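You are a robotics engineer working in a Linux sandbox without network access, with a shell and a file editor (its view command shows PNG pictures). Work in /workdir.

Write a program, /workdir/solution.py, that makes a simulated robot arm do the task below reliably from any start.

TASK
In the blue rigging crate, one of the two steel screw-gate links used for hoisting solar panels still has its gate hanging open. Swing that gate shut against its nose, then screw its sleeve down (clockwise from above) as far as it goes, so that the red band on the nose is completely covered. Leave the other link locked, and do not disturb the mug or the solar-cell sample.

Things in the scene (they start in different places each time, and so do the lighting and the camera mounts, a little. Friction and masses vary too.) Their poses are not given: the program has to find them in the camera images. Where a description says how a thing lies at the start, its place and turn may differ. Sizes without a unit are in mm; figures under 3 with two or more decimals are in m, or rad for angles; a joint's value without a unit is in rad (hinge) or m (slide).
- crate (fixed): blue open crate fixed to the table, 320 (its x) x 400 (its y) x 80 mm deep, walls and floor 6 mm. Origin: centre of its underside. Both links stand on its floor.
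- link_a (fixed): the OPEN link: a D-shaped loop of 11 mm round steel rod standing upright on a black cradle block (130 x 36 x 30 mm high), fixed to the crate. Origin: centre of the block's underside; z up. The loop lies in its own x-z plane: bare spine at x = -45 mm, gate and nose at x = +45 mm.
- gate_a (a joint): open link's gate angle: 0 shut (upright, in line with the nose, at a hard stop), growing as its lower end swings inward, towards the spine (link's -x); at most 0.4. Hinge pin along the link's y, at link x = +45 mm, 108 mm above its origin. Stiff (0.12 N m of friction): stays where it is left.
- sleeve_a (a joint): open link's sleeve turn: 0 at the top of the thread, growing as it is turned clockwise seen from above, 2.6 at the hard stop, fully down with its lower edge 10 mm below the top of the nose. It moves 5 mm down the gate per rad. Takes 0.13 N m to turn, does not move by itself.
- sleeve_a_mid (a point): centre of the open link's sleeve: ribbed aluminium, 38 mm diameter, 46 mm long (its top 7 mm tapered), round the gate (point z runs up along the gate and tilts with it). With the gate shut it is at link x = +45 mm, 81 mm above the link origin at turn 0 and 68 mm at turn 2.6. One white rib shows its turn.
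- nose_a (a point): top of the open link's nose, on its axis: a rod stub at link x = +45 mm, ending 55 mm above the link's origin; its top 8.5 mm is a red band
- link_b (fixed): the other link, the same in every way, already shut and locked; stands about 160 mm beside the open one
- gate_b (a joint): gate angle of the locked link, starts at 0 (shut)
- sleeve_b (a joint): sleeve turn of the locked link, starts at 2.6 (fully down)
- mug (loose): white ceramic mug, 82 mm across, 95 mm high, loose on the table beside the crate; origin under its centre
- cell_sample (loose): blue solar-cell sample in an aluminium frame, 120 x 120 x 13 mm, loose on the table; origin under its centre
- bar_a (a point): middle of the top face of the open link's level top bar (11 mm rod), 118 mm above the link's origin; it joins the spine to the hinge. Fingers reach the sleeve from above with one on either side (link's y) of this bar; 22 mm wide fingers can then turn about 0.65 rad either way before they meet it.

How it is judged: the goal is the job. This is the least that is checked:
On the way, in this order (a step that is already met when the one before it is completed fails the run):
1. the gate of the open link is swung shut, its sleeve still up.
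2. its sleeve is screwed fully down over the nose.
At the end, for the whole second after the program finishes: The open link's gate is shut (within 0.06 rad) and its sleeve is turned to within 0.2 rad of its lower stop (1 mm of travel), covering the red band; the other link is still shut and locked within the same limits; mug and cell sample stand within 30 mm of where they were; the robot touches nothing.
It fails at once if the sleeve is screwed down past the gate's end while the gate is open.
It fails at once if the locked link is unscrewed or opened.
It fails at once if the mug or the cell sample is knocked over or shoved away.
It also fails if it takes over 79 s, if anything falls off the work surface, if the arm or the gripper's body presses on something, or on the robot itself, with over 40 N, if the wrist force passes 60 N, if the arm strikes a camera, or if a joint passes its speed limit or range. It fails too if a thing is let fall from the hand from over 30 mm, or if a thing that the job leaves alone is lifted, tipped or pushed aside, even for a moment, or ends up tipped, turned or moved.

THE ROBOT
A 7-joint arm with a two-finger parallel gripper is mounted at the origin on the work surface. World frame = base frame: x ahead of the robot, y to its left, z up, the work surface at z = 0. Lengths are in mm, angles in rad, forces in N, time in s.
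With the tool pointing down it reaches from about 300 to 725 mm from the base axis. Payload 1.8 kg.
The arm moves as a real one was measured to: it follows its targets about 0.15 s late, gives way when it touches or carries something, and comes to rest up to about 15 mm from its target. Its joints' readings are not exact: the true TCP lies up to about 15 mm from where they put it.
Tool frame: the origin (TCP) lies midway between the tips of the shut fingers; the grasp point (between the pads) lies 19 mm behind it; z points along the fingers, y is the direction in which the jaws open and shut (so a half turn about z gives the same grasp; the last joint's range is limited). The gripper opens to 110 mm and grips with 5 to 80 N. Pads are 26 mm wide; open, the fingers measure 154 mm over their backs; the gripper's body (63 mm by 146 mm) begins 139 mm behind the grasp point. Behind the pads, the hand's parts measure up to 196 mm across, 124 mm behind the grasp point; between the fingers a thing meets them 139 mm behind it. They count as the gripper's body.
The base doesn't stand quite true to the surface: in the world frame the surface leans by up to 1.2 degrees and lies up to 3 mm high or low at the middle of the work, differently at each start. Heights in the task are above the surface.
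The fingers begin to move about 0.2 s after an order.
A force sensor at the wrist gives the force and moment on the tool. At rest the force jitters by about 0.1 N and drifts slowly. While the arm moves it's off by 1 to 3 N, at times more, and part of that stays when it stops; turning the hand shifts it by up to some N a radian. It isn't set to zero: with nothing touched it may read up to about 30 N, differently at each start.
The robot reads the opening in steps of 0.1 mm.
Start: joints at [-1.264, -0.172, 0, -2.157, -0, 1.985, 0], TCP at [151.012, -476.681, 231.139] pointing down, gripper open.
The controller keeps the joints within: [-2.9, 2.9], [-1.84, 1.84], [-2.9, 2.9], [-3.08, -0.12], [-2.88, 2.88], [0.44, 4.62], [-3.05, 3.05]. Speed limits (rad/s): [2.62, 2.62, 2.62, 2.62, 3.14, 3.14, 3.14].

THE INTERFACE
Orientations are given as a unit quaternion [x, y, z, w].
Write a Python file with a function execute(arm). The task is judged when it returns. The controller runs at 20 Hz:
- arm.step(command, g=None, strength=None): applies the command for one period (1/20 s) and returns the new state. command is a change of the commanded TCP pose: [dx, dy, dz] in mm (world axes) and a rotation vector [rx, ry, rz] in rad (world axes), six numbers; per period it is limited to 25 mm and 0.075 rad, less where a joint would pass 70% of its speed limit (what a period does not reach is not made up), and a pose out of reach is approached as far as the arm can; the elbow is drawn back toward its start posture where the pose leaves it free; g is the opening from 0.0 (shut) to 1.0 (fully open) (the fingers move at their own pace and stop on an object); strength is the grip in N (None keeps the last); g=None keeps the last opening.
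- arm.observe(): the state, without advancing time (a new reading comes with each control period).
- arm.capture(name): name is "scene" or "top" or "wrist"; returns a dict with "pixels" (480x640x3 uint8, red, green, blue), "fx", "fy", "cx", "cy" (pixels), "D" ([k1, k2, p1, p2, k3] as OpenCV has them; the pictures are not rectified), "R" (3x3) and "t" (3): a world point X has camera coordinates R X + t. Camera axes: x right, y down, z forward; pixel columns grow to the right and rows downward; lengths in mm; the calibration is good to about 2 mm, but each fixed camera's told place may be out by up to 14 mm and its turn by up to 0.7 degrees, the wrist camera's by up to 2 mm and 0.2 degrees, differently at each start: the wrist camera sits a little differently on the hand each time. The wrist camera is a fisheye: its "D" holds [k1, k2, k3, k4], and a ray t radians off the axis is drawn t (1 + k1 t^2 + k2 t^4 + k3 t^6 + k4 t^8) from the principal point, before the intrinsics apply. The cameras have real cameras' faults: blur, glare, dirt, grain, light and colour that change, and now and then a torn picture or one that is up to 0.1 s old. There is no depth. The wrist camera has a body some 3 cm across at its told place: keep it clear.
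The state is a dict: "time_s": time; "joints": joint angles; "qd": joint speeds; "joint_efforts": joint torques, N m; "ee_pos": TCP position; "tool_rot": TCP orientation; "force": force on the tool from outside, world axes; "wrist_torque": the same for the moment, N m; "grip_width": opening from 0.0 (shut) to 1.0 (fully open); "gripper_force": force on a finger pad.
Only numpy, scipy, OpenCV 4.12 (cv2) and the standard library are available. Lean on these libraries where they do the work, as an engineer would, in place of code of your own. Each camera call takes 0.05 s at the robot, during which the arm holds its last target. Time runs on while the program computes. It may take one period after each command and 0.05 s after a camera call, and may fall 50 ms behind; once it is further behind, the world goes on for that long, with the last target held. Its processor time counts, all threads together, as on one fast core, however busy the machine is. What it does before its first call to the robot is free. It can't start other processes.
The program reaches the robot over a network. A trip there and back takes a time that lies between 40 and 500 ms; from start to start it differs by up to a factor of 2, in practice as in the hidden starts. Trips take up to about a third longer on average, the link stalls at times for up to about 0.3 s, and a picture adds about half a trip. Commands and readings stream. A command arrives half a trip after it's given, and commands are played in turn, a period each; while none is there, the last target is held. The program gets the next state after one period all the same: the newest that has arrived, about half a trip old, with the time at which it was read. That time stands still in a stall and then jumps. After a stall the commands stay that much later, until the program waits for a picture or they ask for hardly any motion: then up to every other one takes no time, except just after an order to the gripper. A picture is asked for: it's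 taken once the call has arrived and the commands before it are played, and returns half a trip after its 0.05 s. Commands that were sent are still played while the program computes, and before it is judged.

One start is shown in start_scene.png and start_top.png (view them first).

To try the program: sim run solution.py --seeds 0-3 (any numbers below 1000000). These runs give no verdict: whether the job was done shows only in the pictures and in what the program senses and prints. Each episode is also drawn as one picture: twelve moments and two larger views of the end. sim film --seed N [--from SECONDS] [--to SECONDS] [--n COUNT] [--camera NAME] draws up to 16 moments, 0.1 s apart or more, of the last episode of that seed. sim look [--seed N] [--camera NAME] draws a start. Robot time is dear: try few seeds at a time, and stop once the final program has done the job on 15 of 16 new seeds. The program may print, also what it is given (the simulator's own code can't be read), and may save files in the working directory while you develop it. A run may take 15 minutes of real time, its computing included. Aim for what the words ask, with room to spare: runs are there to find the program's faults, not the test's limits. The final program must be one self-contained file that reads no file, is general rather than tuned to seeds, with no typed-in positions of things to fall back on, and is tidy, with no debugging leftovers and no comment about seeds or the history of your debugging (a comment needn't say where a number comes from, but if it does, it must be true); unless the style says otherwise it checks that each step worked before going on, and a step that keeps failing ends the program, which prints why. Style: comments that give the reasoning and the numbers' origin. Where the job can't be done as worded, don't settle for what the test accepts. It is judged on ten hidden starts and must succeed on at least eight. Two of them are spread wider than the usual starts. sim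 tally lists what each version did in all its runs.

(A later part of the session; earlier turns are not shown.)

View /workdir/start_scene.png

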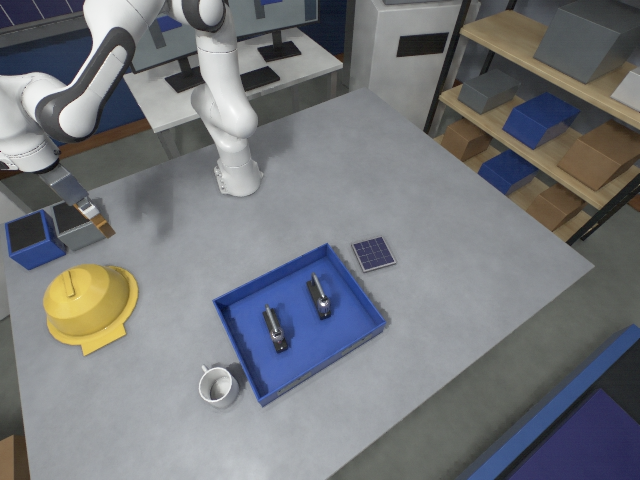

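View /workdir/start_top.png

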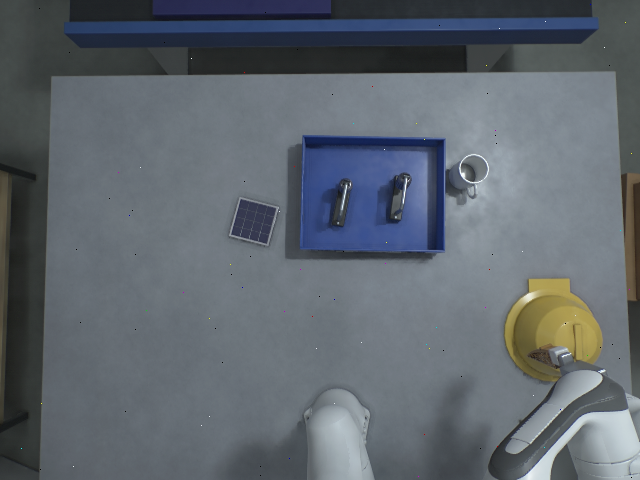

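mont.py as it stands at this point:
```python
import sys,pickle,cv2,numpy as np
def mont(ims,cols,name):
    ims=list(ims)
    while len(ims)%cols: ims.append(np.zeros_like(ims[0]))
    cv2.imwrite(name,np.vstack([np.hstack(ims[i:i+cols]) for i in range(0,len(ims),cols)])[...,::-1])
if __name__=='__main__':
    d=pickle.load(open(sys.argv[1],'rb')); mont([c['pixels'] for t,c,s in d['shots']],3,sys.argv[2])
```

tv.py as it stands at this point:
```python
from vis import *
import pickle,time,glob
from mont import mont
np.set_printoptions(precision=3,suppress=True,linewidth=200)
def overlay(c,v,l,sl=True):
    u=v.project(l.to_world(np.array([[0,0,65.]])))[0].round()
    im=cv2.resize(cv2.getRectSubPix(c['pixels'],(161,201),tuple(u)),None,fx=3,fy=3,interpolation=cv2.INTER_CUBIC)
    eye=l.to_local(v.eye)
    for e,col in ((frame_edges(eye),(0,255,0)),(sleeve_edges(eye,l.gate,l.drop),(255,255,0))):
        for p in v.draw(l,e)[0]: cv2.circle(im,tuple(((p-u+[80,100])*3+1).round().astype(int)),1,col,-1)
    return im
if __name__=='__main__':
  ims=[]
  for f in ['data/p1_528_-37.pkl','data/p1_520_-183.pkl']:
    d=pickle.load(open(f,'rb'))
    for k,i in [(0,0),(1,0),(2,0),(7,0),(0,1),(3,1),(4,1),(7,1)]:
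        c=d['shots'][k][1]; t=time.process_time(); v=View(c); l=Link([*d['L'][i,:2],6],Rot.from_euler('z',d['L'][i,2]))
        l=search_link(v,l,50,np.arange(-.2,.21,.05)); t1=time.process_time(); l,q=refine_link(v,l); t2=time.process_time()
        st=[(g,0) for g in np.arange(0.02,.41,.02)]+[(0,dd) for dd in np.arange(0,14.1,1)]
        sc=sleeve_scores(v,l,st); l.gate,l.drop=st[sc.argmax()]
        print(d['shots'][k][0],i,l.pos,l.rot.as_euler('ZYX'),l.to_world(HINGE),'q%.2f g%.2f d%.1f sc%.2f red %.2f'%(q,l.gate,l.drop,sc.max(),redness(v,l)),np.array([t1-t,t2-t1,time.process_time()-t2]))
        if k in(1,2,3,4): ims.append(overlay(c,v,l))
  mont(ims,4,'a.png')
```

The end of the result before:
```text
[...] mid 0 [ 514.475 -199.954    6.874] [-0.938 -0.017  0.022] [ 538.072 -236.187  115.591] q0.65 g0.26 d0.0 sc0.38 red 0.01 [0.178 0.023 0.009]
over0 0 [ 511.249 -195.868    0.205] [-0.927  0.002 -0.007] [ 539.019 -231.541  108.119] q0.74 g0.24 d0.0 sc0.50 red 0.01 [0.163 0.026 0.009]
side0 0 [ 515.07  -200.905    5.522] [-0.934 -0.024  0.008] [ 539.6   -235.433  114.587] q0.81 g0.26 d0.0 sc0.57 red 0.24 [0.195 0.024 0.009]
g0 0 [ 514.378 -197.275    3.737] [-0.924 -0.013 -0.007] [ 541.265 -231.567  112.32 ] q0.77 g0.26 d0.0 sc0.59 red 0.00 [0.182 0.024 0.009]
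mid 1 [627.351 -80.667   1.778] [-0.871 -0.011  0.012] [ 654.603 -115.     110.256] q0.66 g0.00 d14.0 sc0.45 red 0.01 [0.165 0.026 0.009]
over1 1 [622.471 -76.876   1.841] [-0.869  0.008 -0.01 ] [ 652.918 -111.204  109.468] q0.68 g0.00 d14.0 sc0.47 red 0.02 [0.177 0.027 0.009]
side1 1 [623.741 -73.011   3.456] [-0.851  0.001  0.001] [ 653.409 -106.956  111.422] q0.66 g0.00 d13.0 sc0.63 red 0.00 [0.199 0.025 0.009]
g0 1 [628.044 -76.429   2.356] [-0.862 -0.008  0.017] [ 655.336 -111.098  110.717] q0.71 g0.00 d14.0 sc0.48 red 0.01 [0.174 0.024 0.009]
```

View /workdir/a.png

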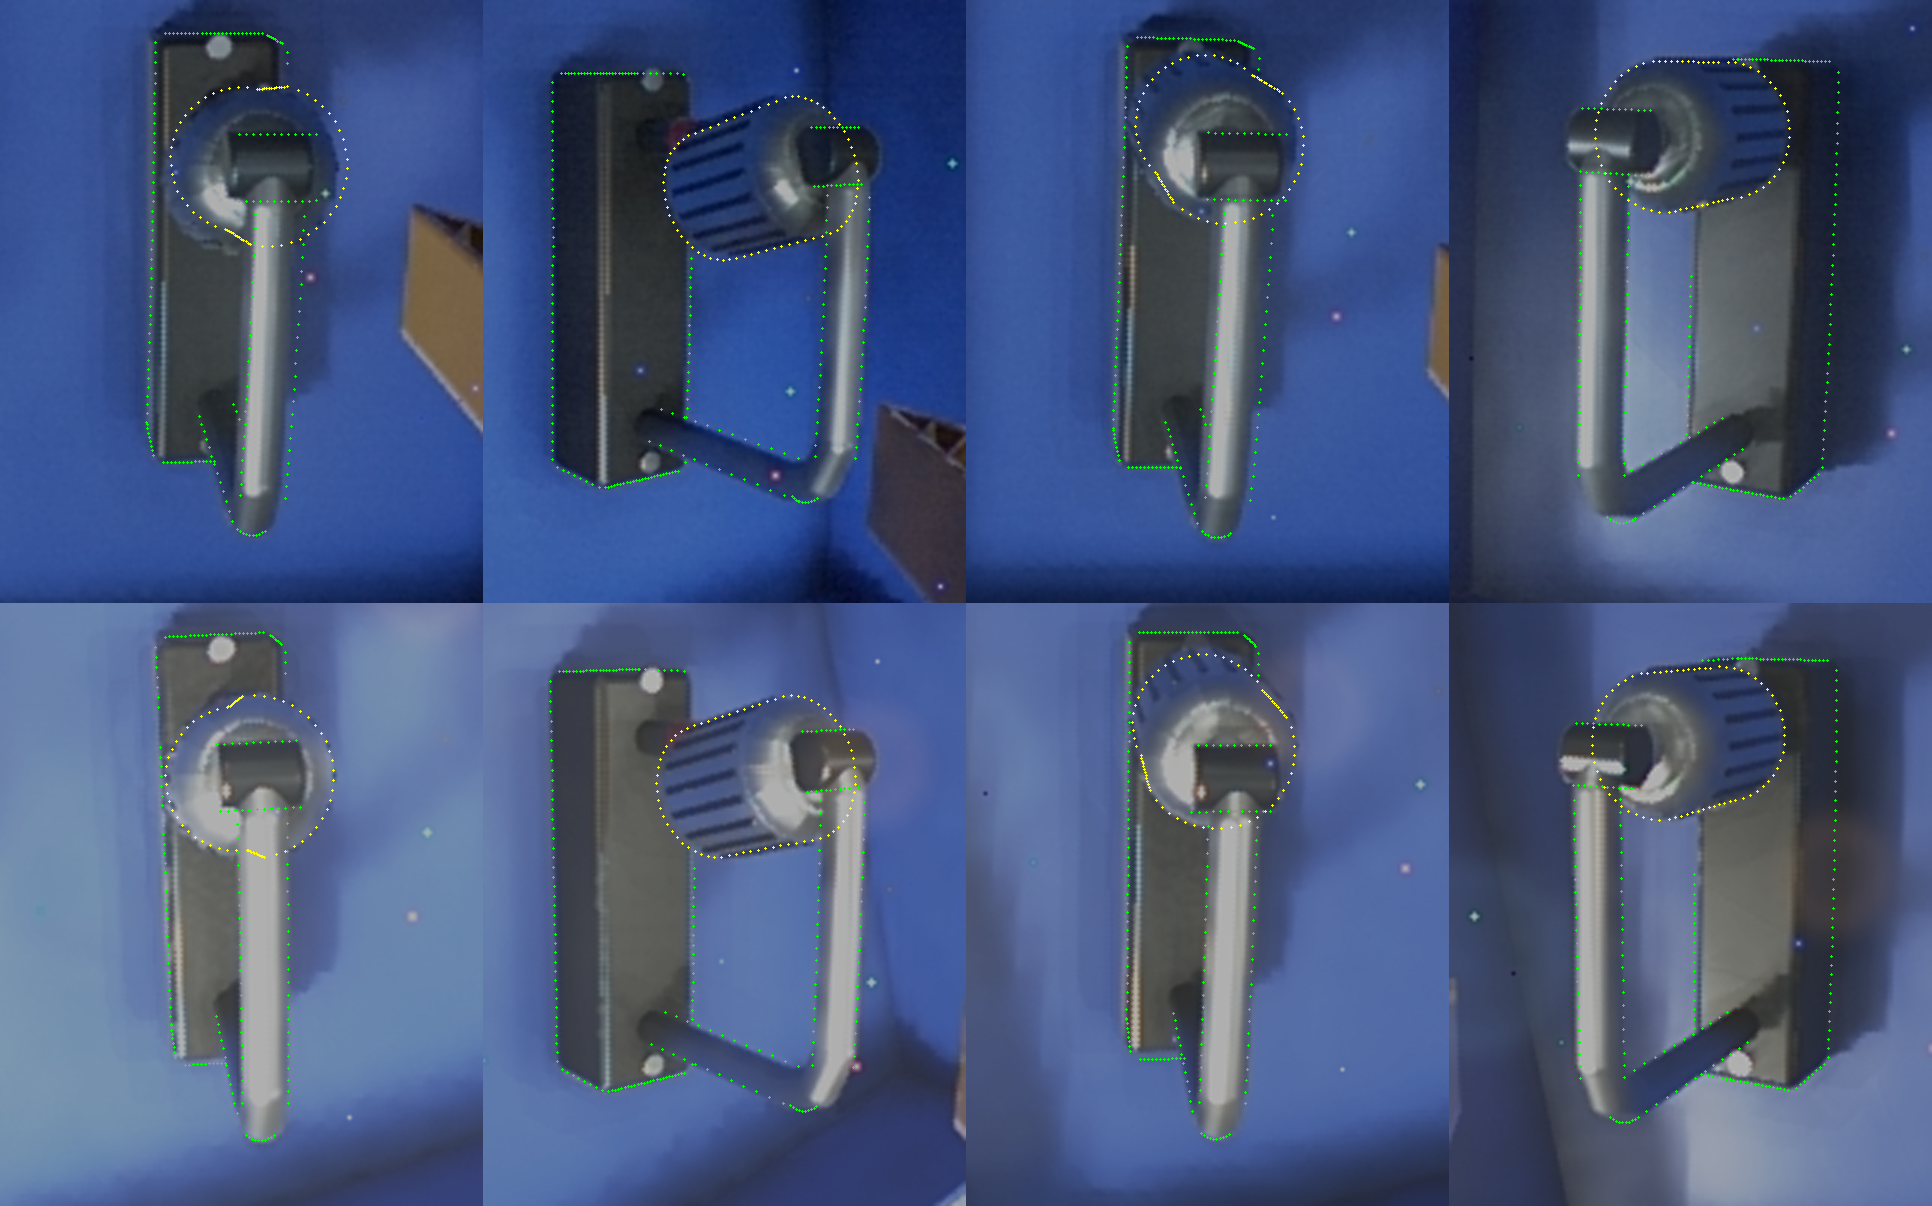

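```bash
cd /workdir; mkdir -p looks; time (for s in $(seq 10 39); do p=$(sim look --seed $s --camera top | sed 's/picture: //'); mv $p looks/$s.png; done); python3 -c "
import cv2,numpy as np
from mont import mont
mont([cv2.imread(f'looks/{s}.png')[60:360,190:520,::-1] for s in range(10,40)],6,'a.png')"
```

View /workdir/a.png

```text

real	0m43.994s
user	0m0.768s
sys	0m0.165s
```

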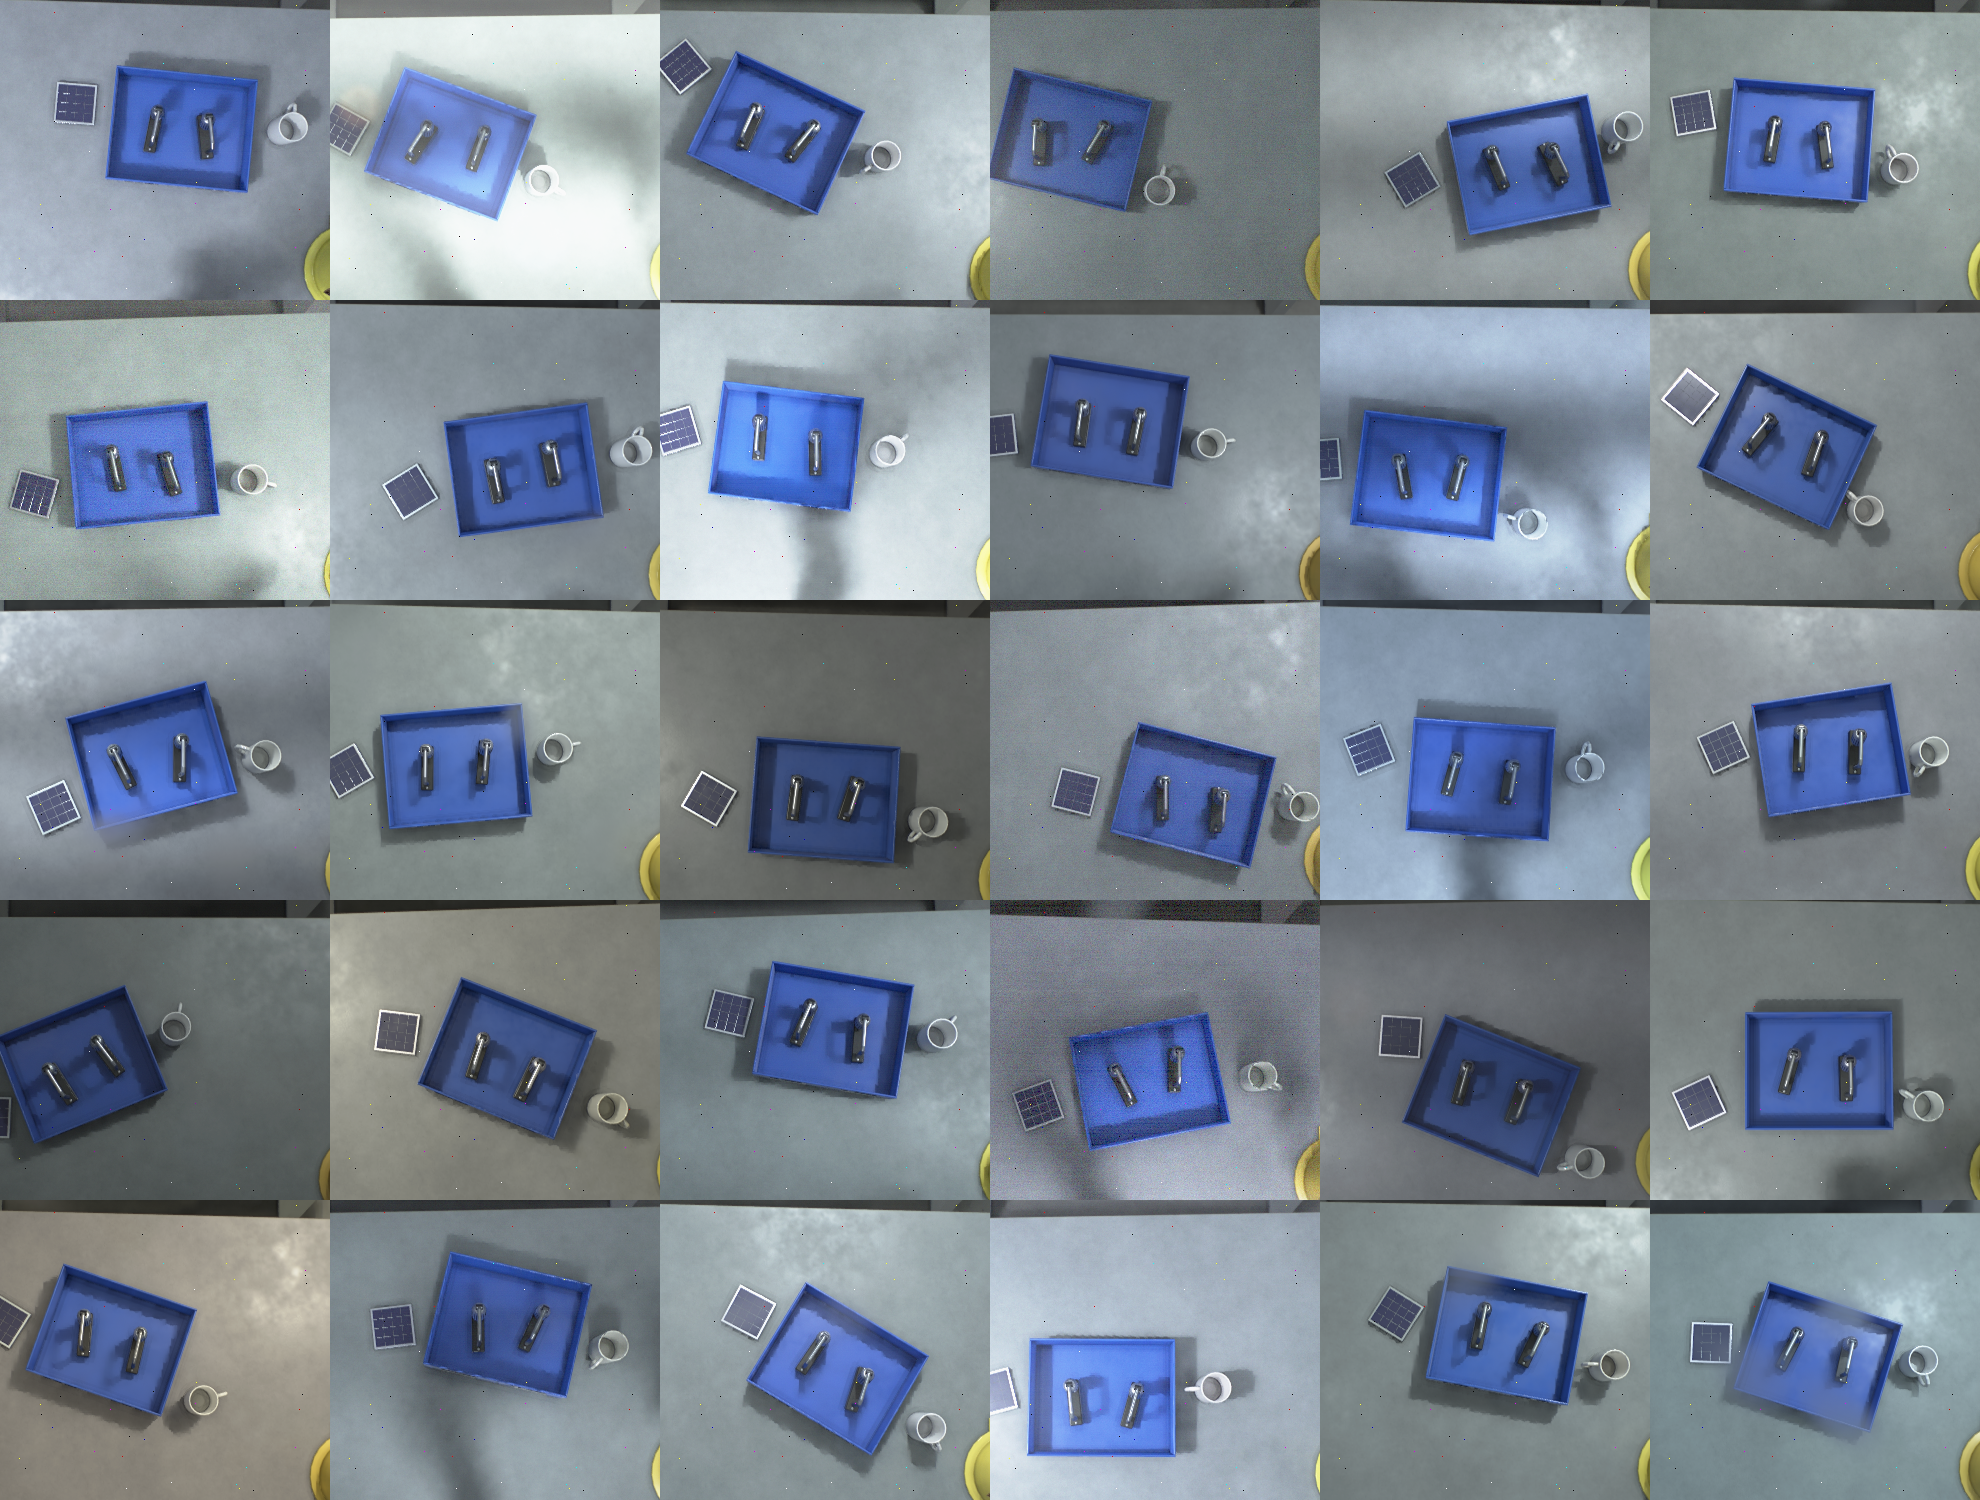

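```bash
cd /workdir; cat > part1.py <<'E'
"""Shut the gate of the open screw-gate link and screw its sleeve down.

1. The top camera finds both links roughly. A slanted wrist picture of each tells which is open.
2. The hand comes down astride the open link. An outline model, fitted to wrist pictures, gives the
   link's pose in the frame of the arm's own readings, so that their error cancels.
3. The fingers, nearly shut round the top bar, push the sleeve out from inside the loop until the
   gate's hard stop is felt. They don't grip, so the sleeve isn't turned while the gate is open.
4. The sleeve is gripped and turned in strokes that clear the top bar, until its stop is felt.
5. A last slanted picture confirms that the gate is shut and the sleeve is down.

Units: mm, rad, N, N m, s. "Task" marks numbers from the task's description, "pictures" those read
off wrist pictures, and "measured" those seen in trial runs.
"""
from collections import deque

import cv2
import numpy as np
from scipy.optimize import least_squares
from scipy.spatial.transform import Rotation as Rot

X, Y, Z = np.eye(3)


class Failure(Exception):
    """A step that keeps failing; it ends the program."""


def unit(v):
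    return v / np.linalg.norm(v, axis=-1, keepdims=True)


# ---------------------------------------------------------------------------- the link's model
# In the link's frame: z up from the block's underside, gate at +x, spine at -x.
FLOOR = 6.0                                 # the crate's floor, on which the links stand (task)
BLOCK = np.array([65.0, 18.0, 30.0])        # half length, half width, height (task)
BLOCK_ROUNDING = 3.0                        # of its edges (pictures)
ROD_R = 5.5                                 # task
BAR = (np.array([-35.0, 0, 112.5]), np.array([35.0, 0, 112.5]))     # axes of the straight parts
SPINE = (np.array([-45.0, 0, 34.0]), np.array([-45.0, 0, 102.0]))   # (task; their ends: pictures)
HINGE = np.array([45.0, 0.0, 108.0])        # task
BARREL = (HINGE - 8 * Y, HINGE + 8 * Y)     # the dark barrel round the hinge pin (pictures)
BARREL_R = 7.5
SLEEVE_R = 19.0                             # task
SLEEVE_SPAN = (11.0, 50.0)                  # its straight part, down from the hinge at turn 0 (task)
PITCH = 5.0                                 # mm per rad (task)
FULL_TURN = 2.6                             # task
FULL_DROP = PITCH * FULL_TURN
MAX_GATE = 0.4                              # task
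RED_BAND = np.array([45.0, 0.0, 50.75])     # its middle (task)


class Link:
    """A link's pose in the frame of the arm's readings."""

    def __init__(self, pos, rot):
        self.pos, self.rot = np.asarray(pos, float), rot

    def to_world(self, points):
        return self.rot.apply(points) + self.pos

    def to_local(self, points):
        return self.rot.inv().apply(points - self.pos)

    def moved(self, shift=(0, 0, 0), turn=(0, 0, 0)):
        """A copy, shifted along and turned about its own axes."""
        return Link(self.to_world(np.asarray(shift, float)), self.rot * Rot.from_rotvec(turn))

    def hand_pose(self, point, turn=0.0, lean=0.0):
        """Fingertips at point, pointing down, jaws along y, camera on the gate's side; then turned
        anticlockwise about z, or leant about x (the wrist goes to -y)."""
        rot = self.rot * Rot.from_rotvec(turn * Z) * Rot.from_rotvec((np.pi + lean) * X)
        return self.to_world(np.asarray(point, float)), rot


# An outline, as seen from a camera at `eye`, is an array with a row for each sample:
# the point (3 numbers) and the direction that leads out of the body there (3 numbers).
def rod_outline(a, b, radius, eye, spacing):
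    """Both sides of the cylinder from a to b, one after the other."""
    side = unit(np.cross(b - a, eye - a))
    axis = np.linspace(a, b, max(2, int(np.linalg.norm(b - a) / spacing)))
    return np.vstack([np.hstack([axis + radius * s, np.tile(s, (len(axis), 1))]) for s in (side, -side)])


def arc_outline(centre, axis, middle, radius, half_angle, eye):
    """Part of a circle about axis, half_angle to either side of the direction `middle`."""
    side = unit(np.cross(axis, middle))
    middle = np.cross(side, axis)
    angle = np.linspace(-half_angle, half_angle, 12 + int(radius * half_angle / 2))[:, None]
    radial = np.cos(angle) * middle + np.sin(angle) * side
    out = unit(np.cross(np.cross(axis, radial), eye - centre))
    return np.hstack([centre + radius * radial, out * np.sign((out * radial).sum(1, keepdims=True))])


def block_outline(eye):
    """The rounded block has the outline of thin rods along the edges of a slightly smaller box."""
    hx, hy, hz = BLOCK - BLOCK_ROUNDING
    corners = np.array([[hx, hy, 0], [-hx, hy, 0], [-hx, -hy, 0], [hx, -hy, 0]])
    facing = [eye[1] > hy, eye[0] < -hx, eye[1] < -hy, eye[0] > hx]
    rods = []
    for i in range(4):
        a, b = corners[i], corners[(i + 1) % 4]
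        lift = (BLOCK_ROUNDING if facing[i] else hz) * Z
        # The short ends alone fix the place along x, so they are sampled more densely.
        rods.append(rod_outline(a + lift, b + lift, BLOCK_ROUNDING, eye, 1.2 if i % 2 else 3.0))
        if facing[i] != facing[i - 1]:
            rods.append(rod_outline(a + BLOCK_ROUNDING * Z, a + hz * Z, BLOCK_ROUNDING, eye, 3.0))
    rows = np.vstack(rods)
    return rows[((rows[:, :3] - BLOCK[2] / 2 * Z) * rows[:, 3:]).sum(1) > 0]


def sleeve_ends(gate, drop):
    down = np.array([-np.sin(gate), 0.0, -np.cos(gate)])
    return [HINGE + (d + drop) * down for d in SLEEVE_SPAN]


def sleeve_outline(eye, gate, drop):
    top, bottom = sleeve_ends(gate, drop)
    up = unit(top - bottom)
    return np.vstack([rod_outline(top, bottom, SLEEVE_R, eye, 3.0),
                      arc_outline(bottom, up, eye - bottom, SLEEVE_R, 1.45, eye),
                      arc_outline(top, up, top - eye, SLEEVE_R, 1.45, eye)])


def frame_outline(eye):
    """Where block, spine and top bar stand against the crate's blue, wherever the sleeve may be."""
    rows = np.vstack([block_outline(eye), rod_outline(*SPINE, ROD_R, eye, 5.0),
                      rod_outline(*BAR, ROD_R, eye, 2.5),
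                      arc_outline(SPINE[1], unit(eye - SPINE[1]), -X, ROD_R, 0.7, eye)])
    # Keep a sample if the line of sight 2 mm outside it meets no part of the link.
    beside = rows[:, :3] + 2 * rows[:, 3:]
    sight = beside[:, None] + unit(eye - beside)[:, None] * np.arange(-150.0, 150.0, 4.0)[:, None]
    met = (np.abs(sight - BLOCK[2] / 2 * Z) < BLOCK * [1, 1, 0.5] - 1).all(-1)
    for a, b, radius in ((BAR[0] - 14 * X, BAR[1], ROD_R), (*SPINE, ROD_R),
                         (HINGE, sleeve_ends(0.0, FULL_DROP)[1], SLEEVE_R),
                         (HINGE, sleeve_ends(MAX_GATE, 0.0)[1], SLEEVE_R)):
        along = (sight - a) @ unit(b - a)
        met |= ((along > 0) & (along < np.linalg.norm(b - a))
                & (((sight - a) ** 2).sum(-1) - along ** 2 < radius ** 2))
    return rows[~met.any(1)]


# ---------------------------------------------------------------------------- vision
BLUER, BRIGHTER = 0, 1      # the two channels in which edges are sought
HAND_ROW = 410              # below this row the wrist camera sees the gripper's body (pictures)


class View:
    """A picture with its camera model."""

    def __init__(self, shot):
        self.R, self.t, self.D = (np.asarray(shot[k], float) for k in ("R", "t", "D"))
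        self.K = np.array([[shot["fx"], 0, shot["cx"]], [0, shot["fy"], shot["cy"]], [0, 0, 1]])
        self.eye = -self.R.T @ self.t
        self.rgb = cv2.medianBlur(shot["pixels"], 3).astype(np.float32)     # removes hot pixels
        # The link differs from the crate in colour, while shadows and highlights differ mostly in
        # brightness. Dividing by the local level makes both channels independent of the exposure.
        r, g, b = cv2.split(cv2.GaussianBlur(self.rgb, (0, 0), 0.7))
        level = cv2.blur(b, (61, 61)) + 10
        self.channels = cv2.merge([(b - (r + g) / 2) / level, 0.6 * g / level])
        self.gradient = np.dstack([cv2.Sobel(self.channels, -1, *d, scale=1 / 8) for d in ((1, 0), (0, 1))])

    def project(self, points):
        local = (points @ self.R.T + self.t).reshape(-1, 1, 3)
        model = cv2.fisheye if len(self.D) == 4 else cv2
        pixels = model.projectPoints(local, np.zeros(3), np.zeros(3), self.K, self.D)[0]
        return pixels.reshape(points.shape[:-1] + (2,))

    def draw(self, link, outline):
        """The outline's pixels and outward unit normals."""
        pixels = self.project(link.to_world(outline[:, :3]))
        return pixels, unit(self.project(link.to_world(outline[:, :3] + outline[:, 3:])) - pixels)

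    def slopes(self, pixels, normals):
        """Both channels' slopes across and along an outline; pixels is (samples, trials, 2)."""
        g = cv2.remap(self.gradient, pixels.astype(np.float32), None, cv2.INTER_LINEAR)
        nx, ny = normals.astype(np.float32).T[..., None, None]
        return g[..., :2] * nx + g[..., 2:] * ny, g[..., :2] * ny - g[..., 2:] * nx


def sight_links(view):
    """Rough poses of both links from the top camera: the best pair of link-sized gaps in blue."""
    cell = 4.0      # about the top camera's resolution on the table
    grid = np.stack(np.meshgrid(np.arange(200, 900, cell), np.arange(-600, 600, cell), [50.0],
                                indexing="ij"), -1)[:, :, 0]        # all that the arm can reach ahead
    blue = cv2.remap(view.channels, view.project(grid).astype(np.float32), None, cv2.INTER_LINEAR)[..., BLUER]
    u, v = np.mgrid[-25:26, -25:26] * cell
    yaws = np.arange(-np.pi / 2, np.pi / 2, 0.1)
    scores = []
    for yaw in yaws:
        x, y = u * np.cos(yaw) + v * np.sin(yaw), v * np.cos(yaw) - u * np.sin(yaw)
        masks = [(abs(x) < 62) & (abs(y) < 18)]
        for s in (1, -1):
            masks += [(abs(x) < 62) & (abs(s * y - 40) < 12), (abs(s * x - 85) < 12) & (abs(y) < 25)]
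        inner, *sides = (cv2.filter2D(blue, -1, (m / m.sum()).astype(np.float32)) for m in masks)
        # The weakest of the four sides counts, so that the crate's own rim doesn't score.
        scores.append((np.min(sides, 0) + np.mean(sides, 0)) / 2 - inner - 0.5 * np.ptp(sides, axis=0))
    score, yaw = np.max(scores, 0), yaws[np.argmax(scores, 0)]
    first = np.unravel_index(score.argmax(), score.shape)
    beside = np.abs(np.linalg.norm(grid - grid[first], axis=-1) - 160) < 70     # about 160 apart (task)
    second = np.unravel_index(np.where(beside, score, -1).argmax(), score.shape)
    if score[second] < 0.04:
        return None
    # The gate is first taken to be at the end away from the robot; the wrist camera checks that.
    return [Link([*grid[i][:2], FLOOR], Rot.from_rotvec(yaw[i] * Z)) for i in (first, second)]


def search_link(view, link, reach, yaw_reach):
    """Coarse match: slide the outline over the picture, up to reach pixels each way, at some yaws."""
    steps = np.arange(-reach, reach + 1, 2.0)
    shifts = np.stack(np.meshgrid(steps, steps), -1).reshape(-1, 2)
    outline = frame_outline(link.to_local(view.eye))[::2]
    best = (-np.inf, None, None)
    for turn in np.arange(-yaw_reach, yaw_reach + 0.01, 0.04):
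        trial = link.moved(turn=turn * Z)
        pixels, normals = view.draw(trial, outline)
        across, along = view.slopes(pixels[:, None] + shifts, normals)
        # Saturated, so that a few strong edges can't win alone.
        scores = np.tanh(np.maximum(across[..., BLUER] - abs(along[..., BLUER]), 0) / 0.03).mean(0)
        if scores.max() > best[0]:
            best = (scores.max(), trial, shifts[scores.argmax()])
    _, link, shift = best
    centre, *ends = view.project(link.to_world(60 * Z + np.array([0 * X, X, Y])))
    return link.moved(shift=[*np.linalg.solve((ends - centre).T, shift), 0])


def refine_link(view, start):
    """Fit the pose to the nearest edges. Returns it, and the share of the outline that lies on one."""
    sigma = np.array([10, 10, 6, 0.015, 0.015, 0.2])    # how far the start may plausibly be out
    link, x = start, np.zeros(6)
    for reach in (7.0, 4.0, 3.0, 2.5):
        eye = link.to_local(view.eye)
        frame, barrel = frame_outline(eye), rod_outline(*BARREL, BARREL_R, eye, 1.5)
        outline = np.vstack([frame, barrel])
        channel = np.repeat([BLUER, BRIGHTER], [len(frame), len(barrel)])
        pixels, normals = view.draw(link, outline)
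        offsets = np.arange(-reach, reach + 0.1, 0.25)
        across, _ = view.slopes(pixels[:, None] + offsets[:, None] * normals[:, None], normals)
        strength = across[np.arange(len(outline)), :, channel]
        offset = offsets[strength.argmax(1)]
        in_sight = pixels[:, 1] < HAND_ROW
        good = in_sight & (strength.max(1) > 0.008) & (abs(offset) < reach)
        if good.sum() < 30:
            return link, 0.0
        found = pixels + offset[:, None] * normals

        def misfit(x):
            drawn = view.project(start.moved(x[:3], x[3:]).to_world(outline[good, :3]))
            miss = ((drawn - found[good]) * normals[good]).sum(1)
            # Neighbouring samples share their errors, so the prior is counted several times.
            return np.concatenate([miss, np.tile(x / sigma / 2, 16)])

        x = least_squares(misfit, x, x_scale=sigma, loss="cauchy", f_scale=0.8, max_nfev=8).x
        link = start.moved(x[:3], x[3:])
    return link, np.mean((good & (abs(offset) < 1.5))[in_sight])


def read_sleeve(view, link, states):
    """The (gate angle, sleeve drop) among states whose outline fits best, and its score from 0 to 1.
    The sleeve mirrors the crate, so its edges may be of either sign in either channel."""
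    eye = link.to_local(view.eye)
    scores = []
    for gate, drop in states:
        pixels, normals = view.draw(link, sleeve_outline(eye, gate, drop))
        across, along = np.linalg.norm(view.slopes(pixels[:, None], normals), axis=-1)
        scores.append(np.tanh(np.maximum(across - along, 0) / 0.04).mean())
    return *states[int(np.argmax(scores))], max(scores)


# An open gate has its sleeve up, and a sleeve that is down holds the gate shut.
SLEEVE_UP = [(gate, 0.0) for gate in np.arange(-0.04, MAX_GATE + 0.03, 0.01)]
GATE_SHUT = [(0.0, drop) for drop in np.arange(0.5, FULL_DROP + 2.1, 0.5)]


def redness(view, link):
    """Log ratio of red to green at the reddest spot by the nose, against that of the grey block."""
    def ratios(point, size):
        centre = view.project(link.to_world(point[None]))[0]
        patch = cv2.blur(cv2.getRectSubPix(view.rgb, (size, size), tuple(centre)), (3, 3)) + 12
        return np.log(patch[..., 0] / patch[..., 1])
    return ratios(RED_BAND, 17).max() - np.median(ratios(BLOCK[2] * Z, 9))
E
cat > tv.py <<'E'
from part1 import *
import pickle,time,glob
from mont import mont
np.set_printoptions(precision=3,suppress=True,linewidth=200)
def overlay(c,v,l,gate,drop,k=3,w=161,h=221):
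    u=v.project(l.to_world(np.array([[10,0,65.]])))[0].round()
    im=cv2.resize(cv2.getRectSubPix(c['pixels'],(w,h),tuple(u)),None,fx=k,fy=k,interpolation=cv2.INTER_CUBIC)
    eye=l.to_local(v.eye)
    for e,col in ((frame_outline(eye),(0,255,0)),(rod_outline(*BARREL,BARREL_R,eye,1.5),(0,255,255)),(sleeve_outline(eye,gate,drop),(255,255,0))):
        for p in v.draw(l,e)[0]: cv2.circle(im,tuple(((p-u+[w//2,h//2])*k+(k-1)/2).round().astype(int)),1 if k>2 else 0,col,-1)
    return im
if __name__=='__main__':
  ims=[]
  for f in ['data/p1_528_-37.pkl','data/p1_520_-183.pkl']:
    d=pickle.load(open(f,'rb'))
    t=time.process_time(); L=sight_links(View(d['top'])); print([(l.pos,l.rot.as_rotvec()[2]) for l in L],time.process_time()-t)
    for k,i in [(0,0),(1,0),(2,0),(7,0),(0,1),(3,1),(4,1),(7,1)]:
        c=d['shots'][k][1]; t=time.process_time(); v=View(c); l=Link([*d['L'][i,:2],6],Rot.from_euler('z',d['L'][i,2]))
        l=search_link(v,l,50,.2); t1=time.process_time(); l,q=refine_link(v,l); t2=time.process_time()
        g,dr,sc=read_sleeve(v,l,SLEEVE_UP+GATE_SHUT)
        print(d['shots'][k][0],i,l.pos,l.rot.as_euler('ZYX'),l.to_world(HINGE),'q%.2f g%.2f d%.1f sc%.2f red %.2f'%(q,g,dr,sc,redness(v,l)),np.array([t1-t,t2-t1,time.process_time()-t2]))
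        if k in(1,2,3,4): ims.append(overlay(c,v,l,g,dr))
  mont(ims,4,'a.png')
  ims=[]
  for s in range(10,40):
    im=cv2.imread(f'looks/{s}.png')[...,::-1].copy(); v=View(dict(d['top'],pixels=im))
    for l in sight_links(v) or []:
        p=v.project(l.to_world(np.array([[-65,0,44.],[65,0,44]]))).round().astype(int); cv2.line(im,p[0],p[1],(255,0,0),1)
    ims.append(im[60:360,170:500])
  mont(ims,6,'b.png')
E
python3 tv.py
```

View /workdir/a.png

View /workdir/b.png

```text
[(array([524., -44.,   6.]), np.float64(0.32920367320510513)), (array([452.,  96.,   6.]), np.float64(0.4292036732051052))] 0.498960502
mid 0 [546.683 -69.946   9.323] [ 0.372  0.013 -0.018] [589.263 -51.283 116.69 ] q0.82 g0.28 d0.0 sc0.63 red 0.01 [0.123 0.035 0.025]
over0 0 [543.335 -69.254   1.141] [ 0.37   0.025 -0.019] [587.112 -50.107 107.939] q0.92 g0.19 d0.0 sc0.55 red -0.02 [0.123 0.033 0.025]
side0 0 [552.789 -65.112   7.555] [ 0.37   0.002 -0.   ] [594.906 -48.761 115.48 ] q0.92 g0.30 d0.0 sc0.64 red 0.52 [0.15  0.033 0.026]
g0 0 [547.134 -67.201   7.986] [ 0.376  0.013 -0.013] [589.752 -48.883 115.397] q0.92 g0.29 d0.0 sc0.70 red 0.26 [0.144 0.032 0.024]
mid 1 [466.352  76.127   5.438] [ 0.458  0.01  -0.   ] [507.716  96.547 112.961] q0.84 g-0.02 d0.0 sc0.58 red 0.01 [0.097 0.033 0.024]
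over1 1 [466.04   77.085   1.97 ] [ 0.454  0.02  -0.014] [507.797  99.13  109.018] q0.91 g0.00 d13.0 sc0.46 red 0.04 [0.121 0.032 0.024]
side1 1 [460.373  74.838   2.87 ] [ 0.419  0.026 -0.049] [501.897  99.115 109.525] q0.73 g0.00 d7.5 sc0.62 red -0.03 [0.148 0.035 0.024]
g0 1 [465.513  79.574   3.5  ] [0.459 0.012 0.002] [507.079  99.843 110.973] q0.75 g0.00 d9.0 sc0.63 red 0.00 [0.11  0.032 0.024]
[(array([ 516., -188.,    6.]), np.float64(-0.9707963267948961)), (array([628., -76.,   6.]), np.float64(-0.8707963267948959))] 0.4825593559999999
mid 0 [ 513.768 -200.29     3.508] [-0.931 -0.013  0.001] [ 539.657 -235.298  112.105] q0.89 g0.29 d0.0 sc0.58 red 0.01 [0.126 0.04  0.025]
over0 0 [ 510.417 -194.994   -5.562] [-0.93   0.003 -0.004] [ 537.825 -231.062  102.313] q0.84 g0.20 d0.0 sc0.50 red 0.02 [0.123 0.031 0.024]
side0 0 [ 514.72  -200.929    4.843] [-0.936 -0.024  0.014] [ 538.682 -235.973  113.87 ] q0.88 g0.26 d0.0 sc0.56 red 0.25 [0.156 0.034 0.025]
g0 0 [ 514.432 -197.166    3.64 ] [-0.928 -0.014  0.008] [ 539.863 -232.478  112.246] q0.90 g0.27 d0.0 sc0.62 red 0.00 [0.141 0.032 0.024]
mid 1 [627.451 -80.799   2.035] [-0.873 -0.014  0.01 ] [ 654.531 -114.774  110.669] q0.89 g0.00 d15.0 sc0.53 red 0.02 [0.108 0.031 0.025]
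over1 1 [622.828 -76.829   5.524] [-0.858  0.013 -0.009] [ 653.876 -111.309  112.931] q0.83 g0.00 d15.0 sc0.47 red 0.01 [0.118 0.036 0.024]
side1 1 [624.439 -71.851  -1.175] [-0.865  0.001 -0.016] [ 655.005 -105.005  106.786] q0.57 g0.00 d12.0 sc0.62 red 0.01 [0.154 0.035 0.025]
g0 1 [628.056 -76.091   1.866] [-0.868 -0.008  0.016] [ 655.27  -110.894  110.204] q0.82 g0.00 d14.0 sc0.50 red 0.04 [0.105 0.029 0.025]
```

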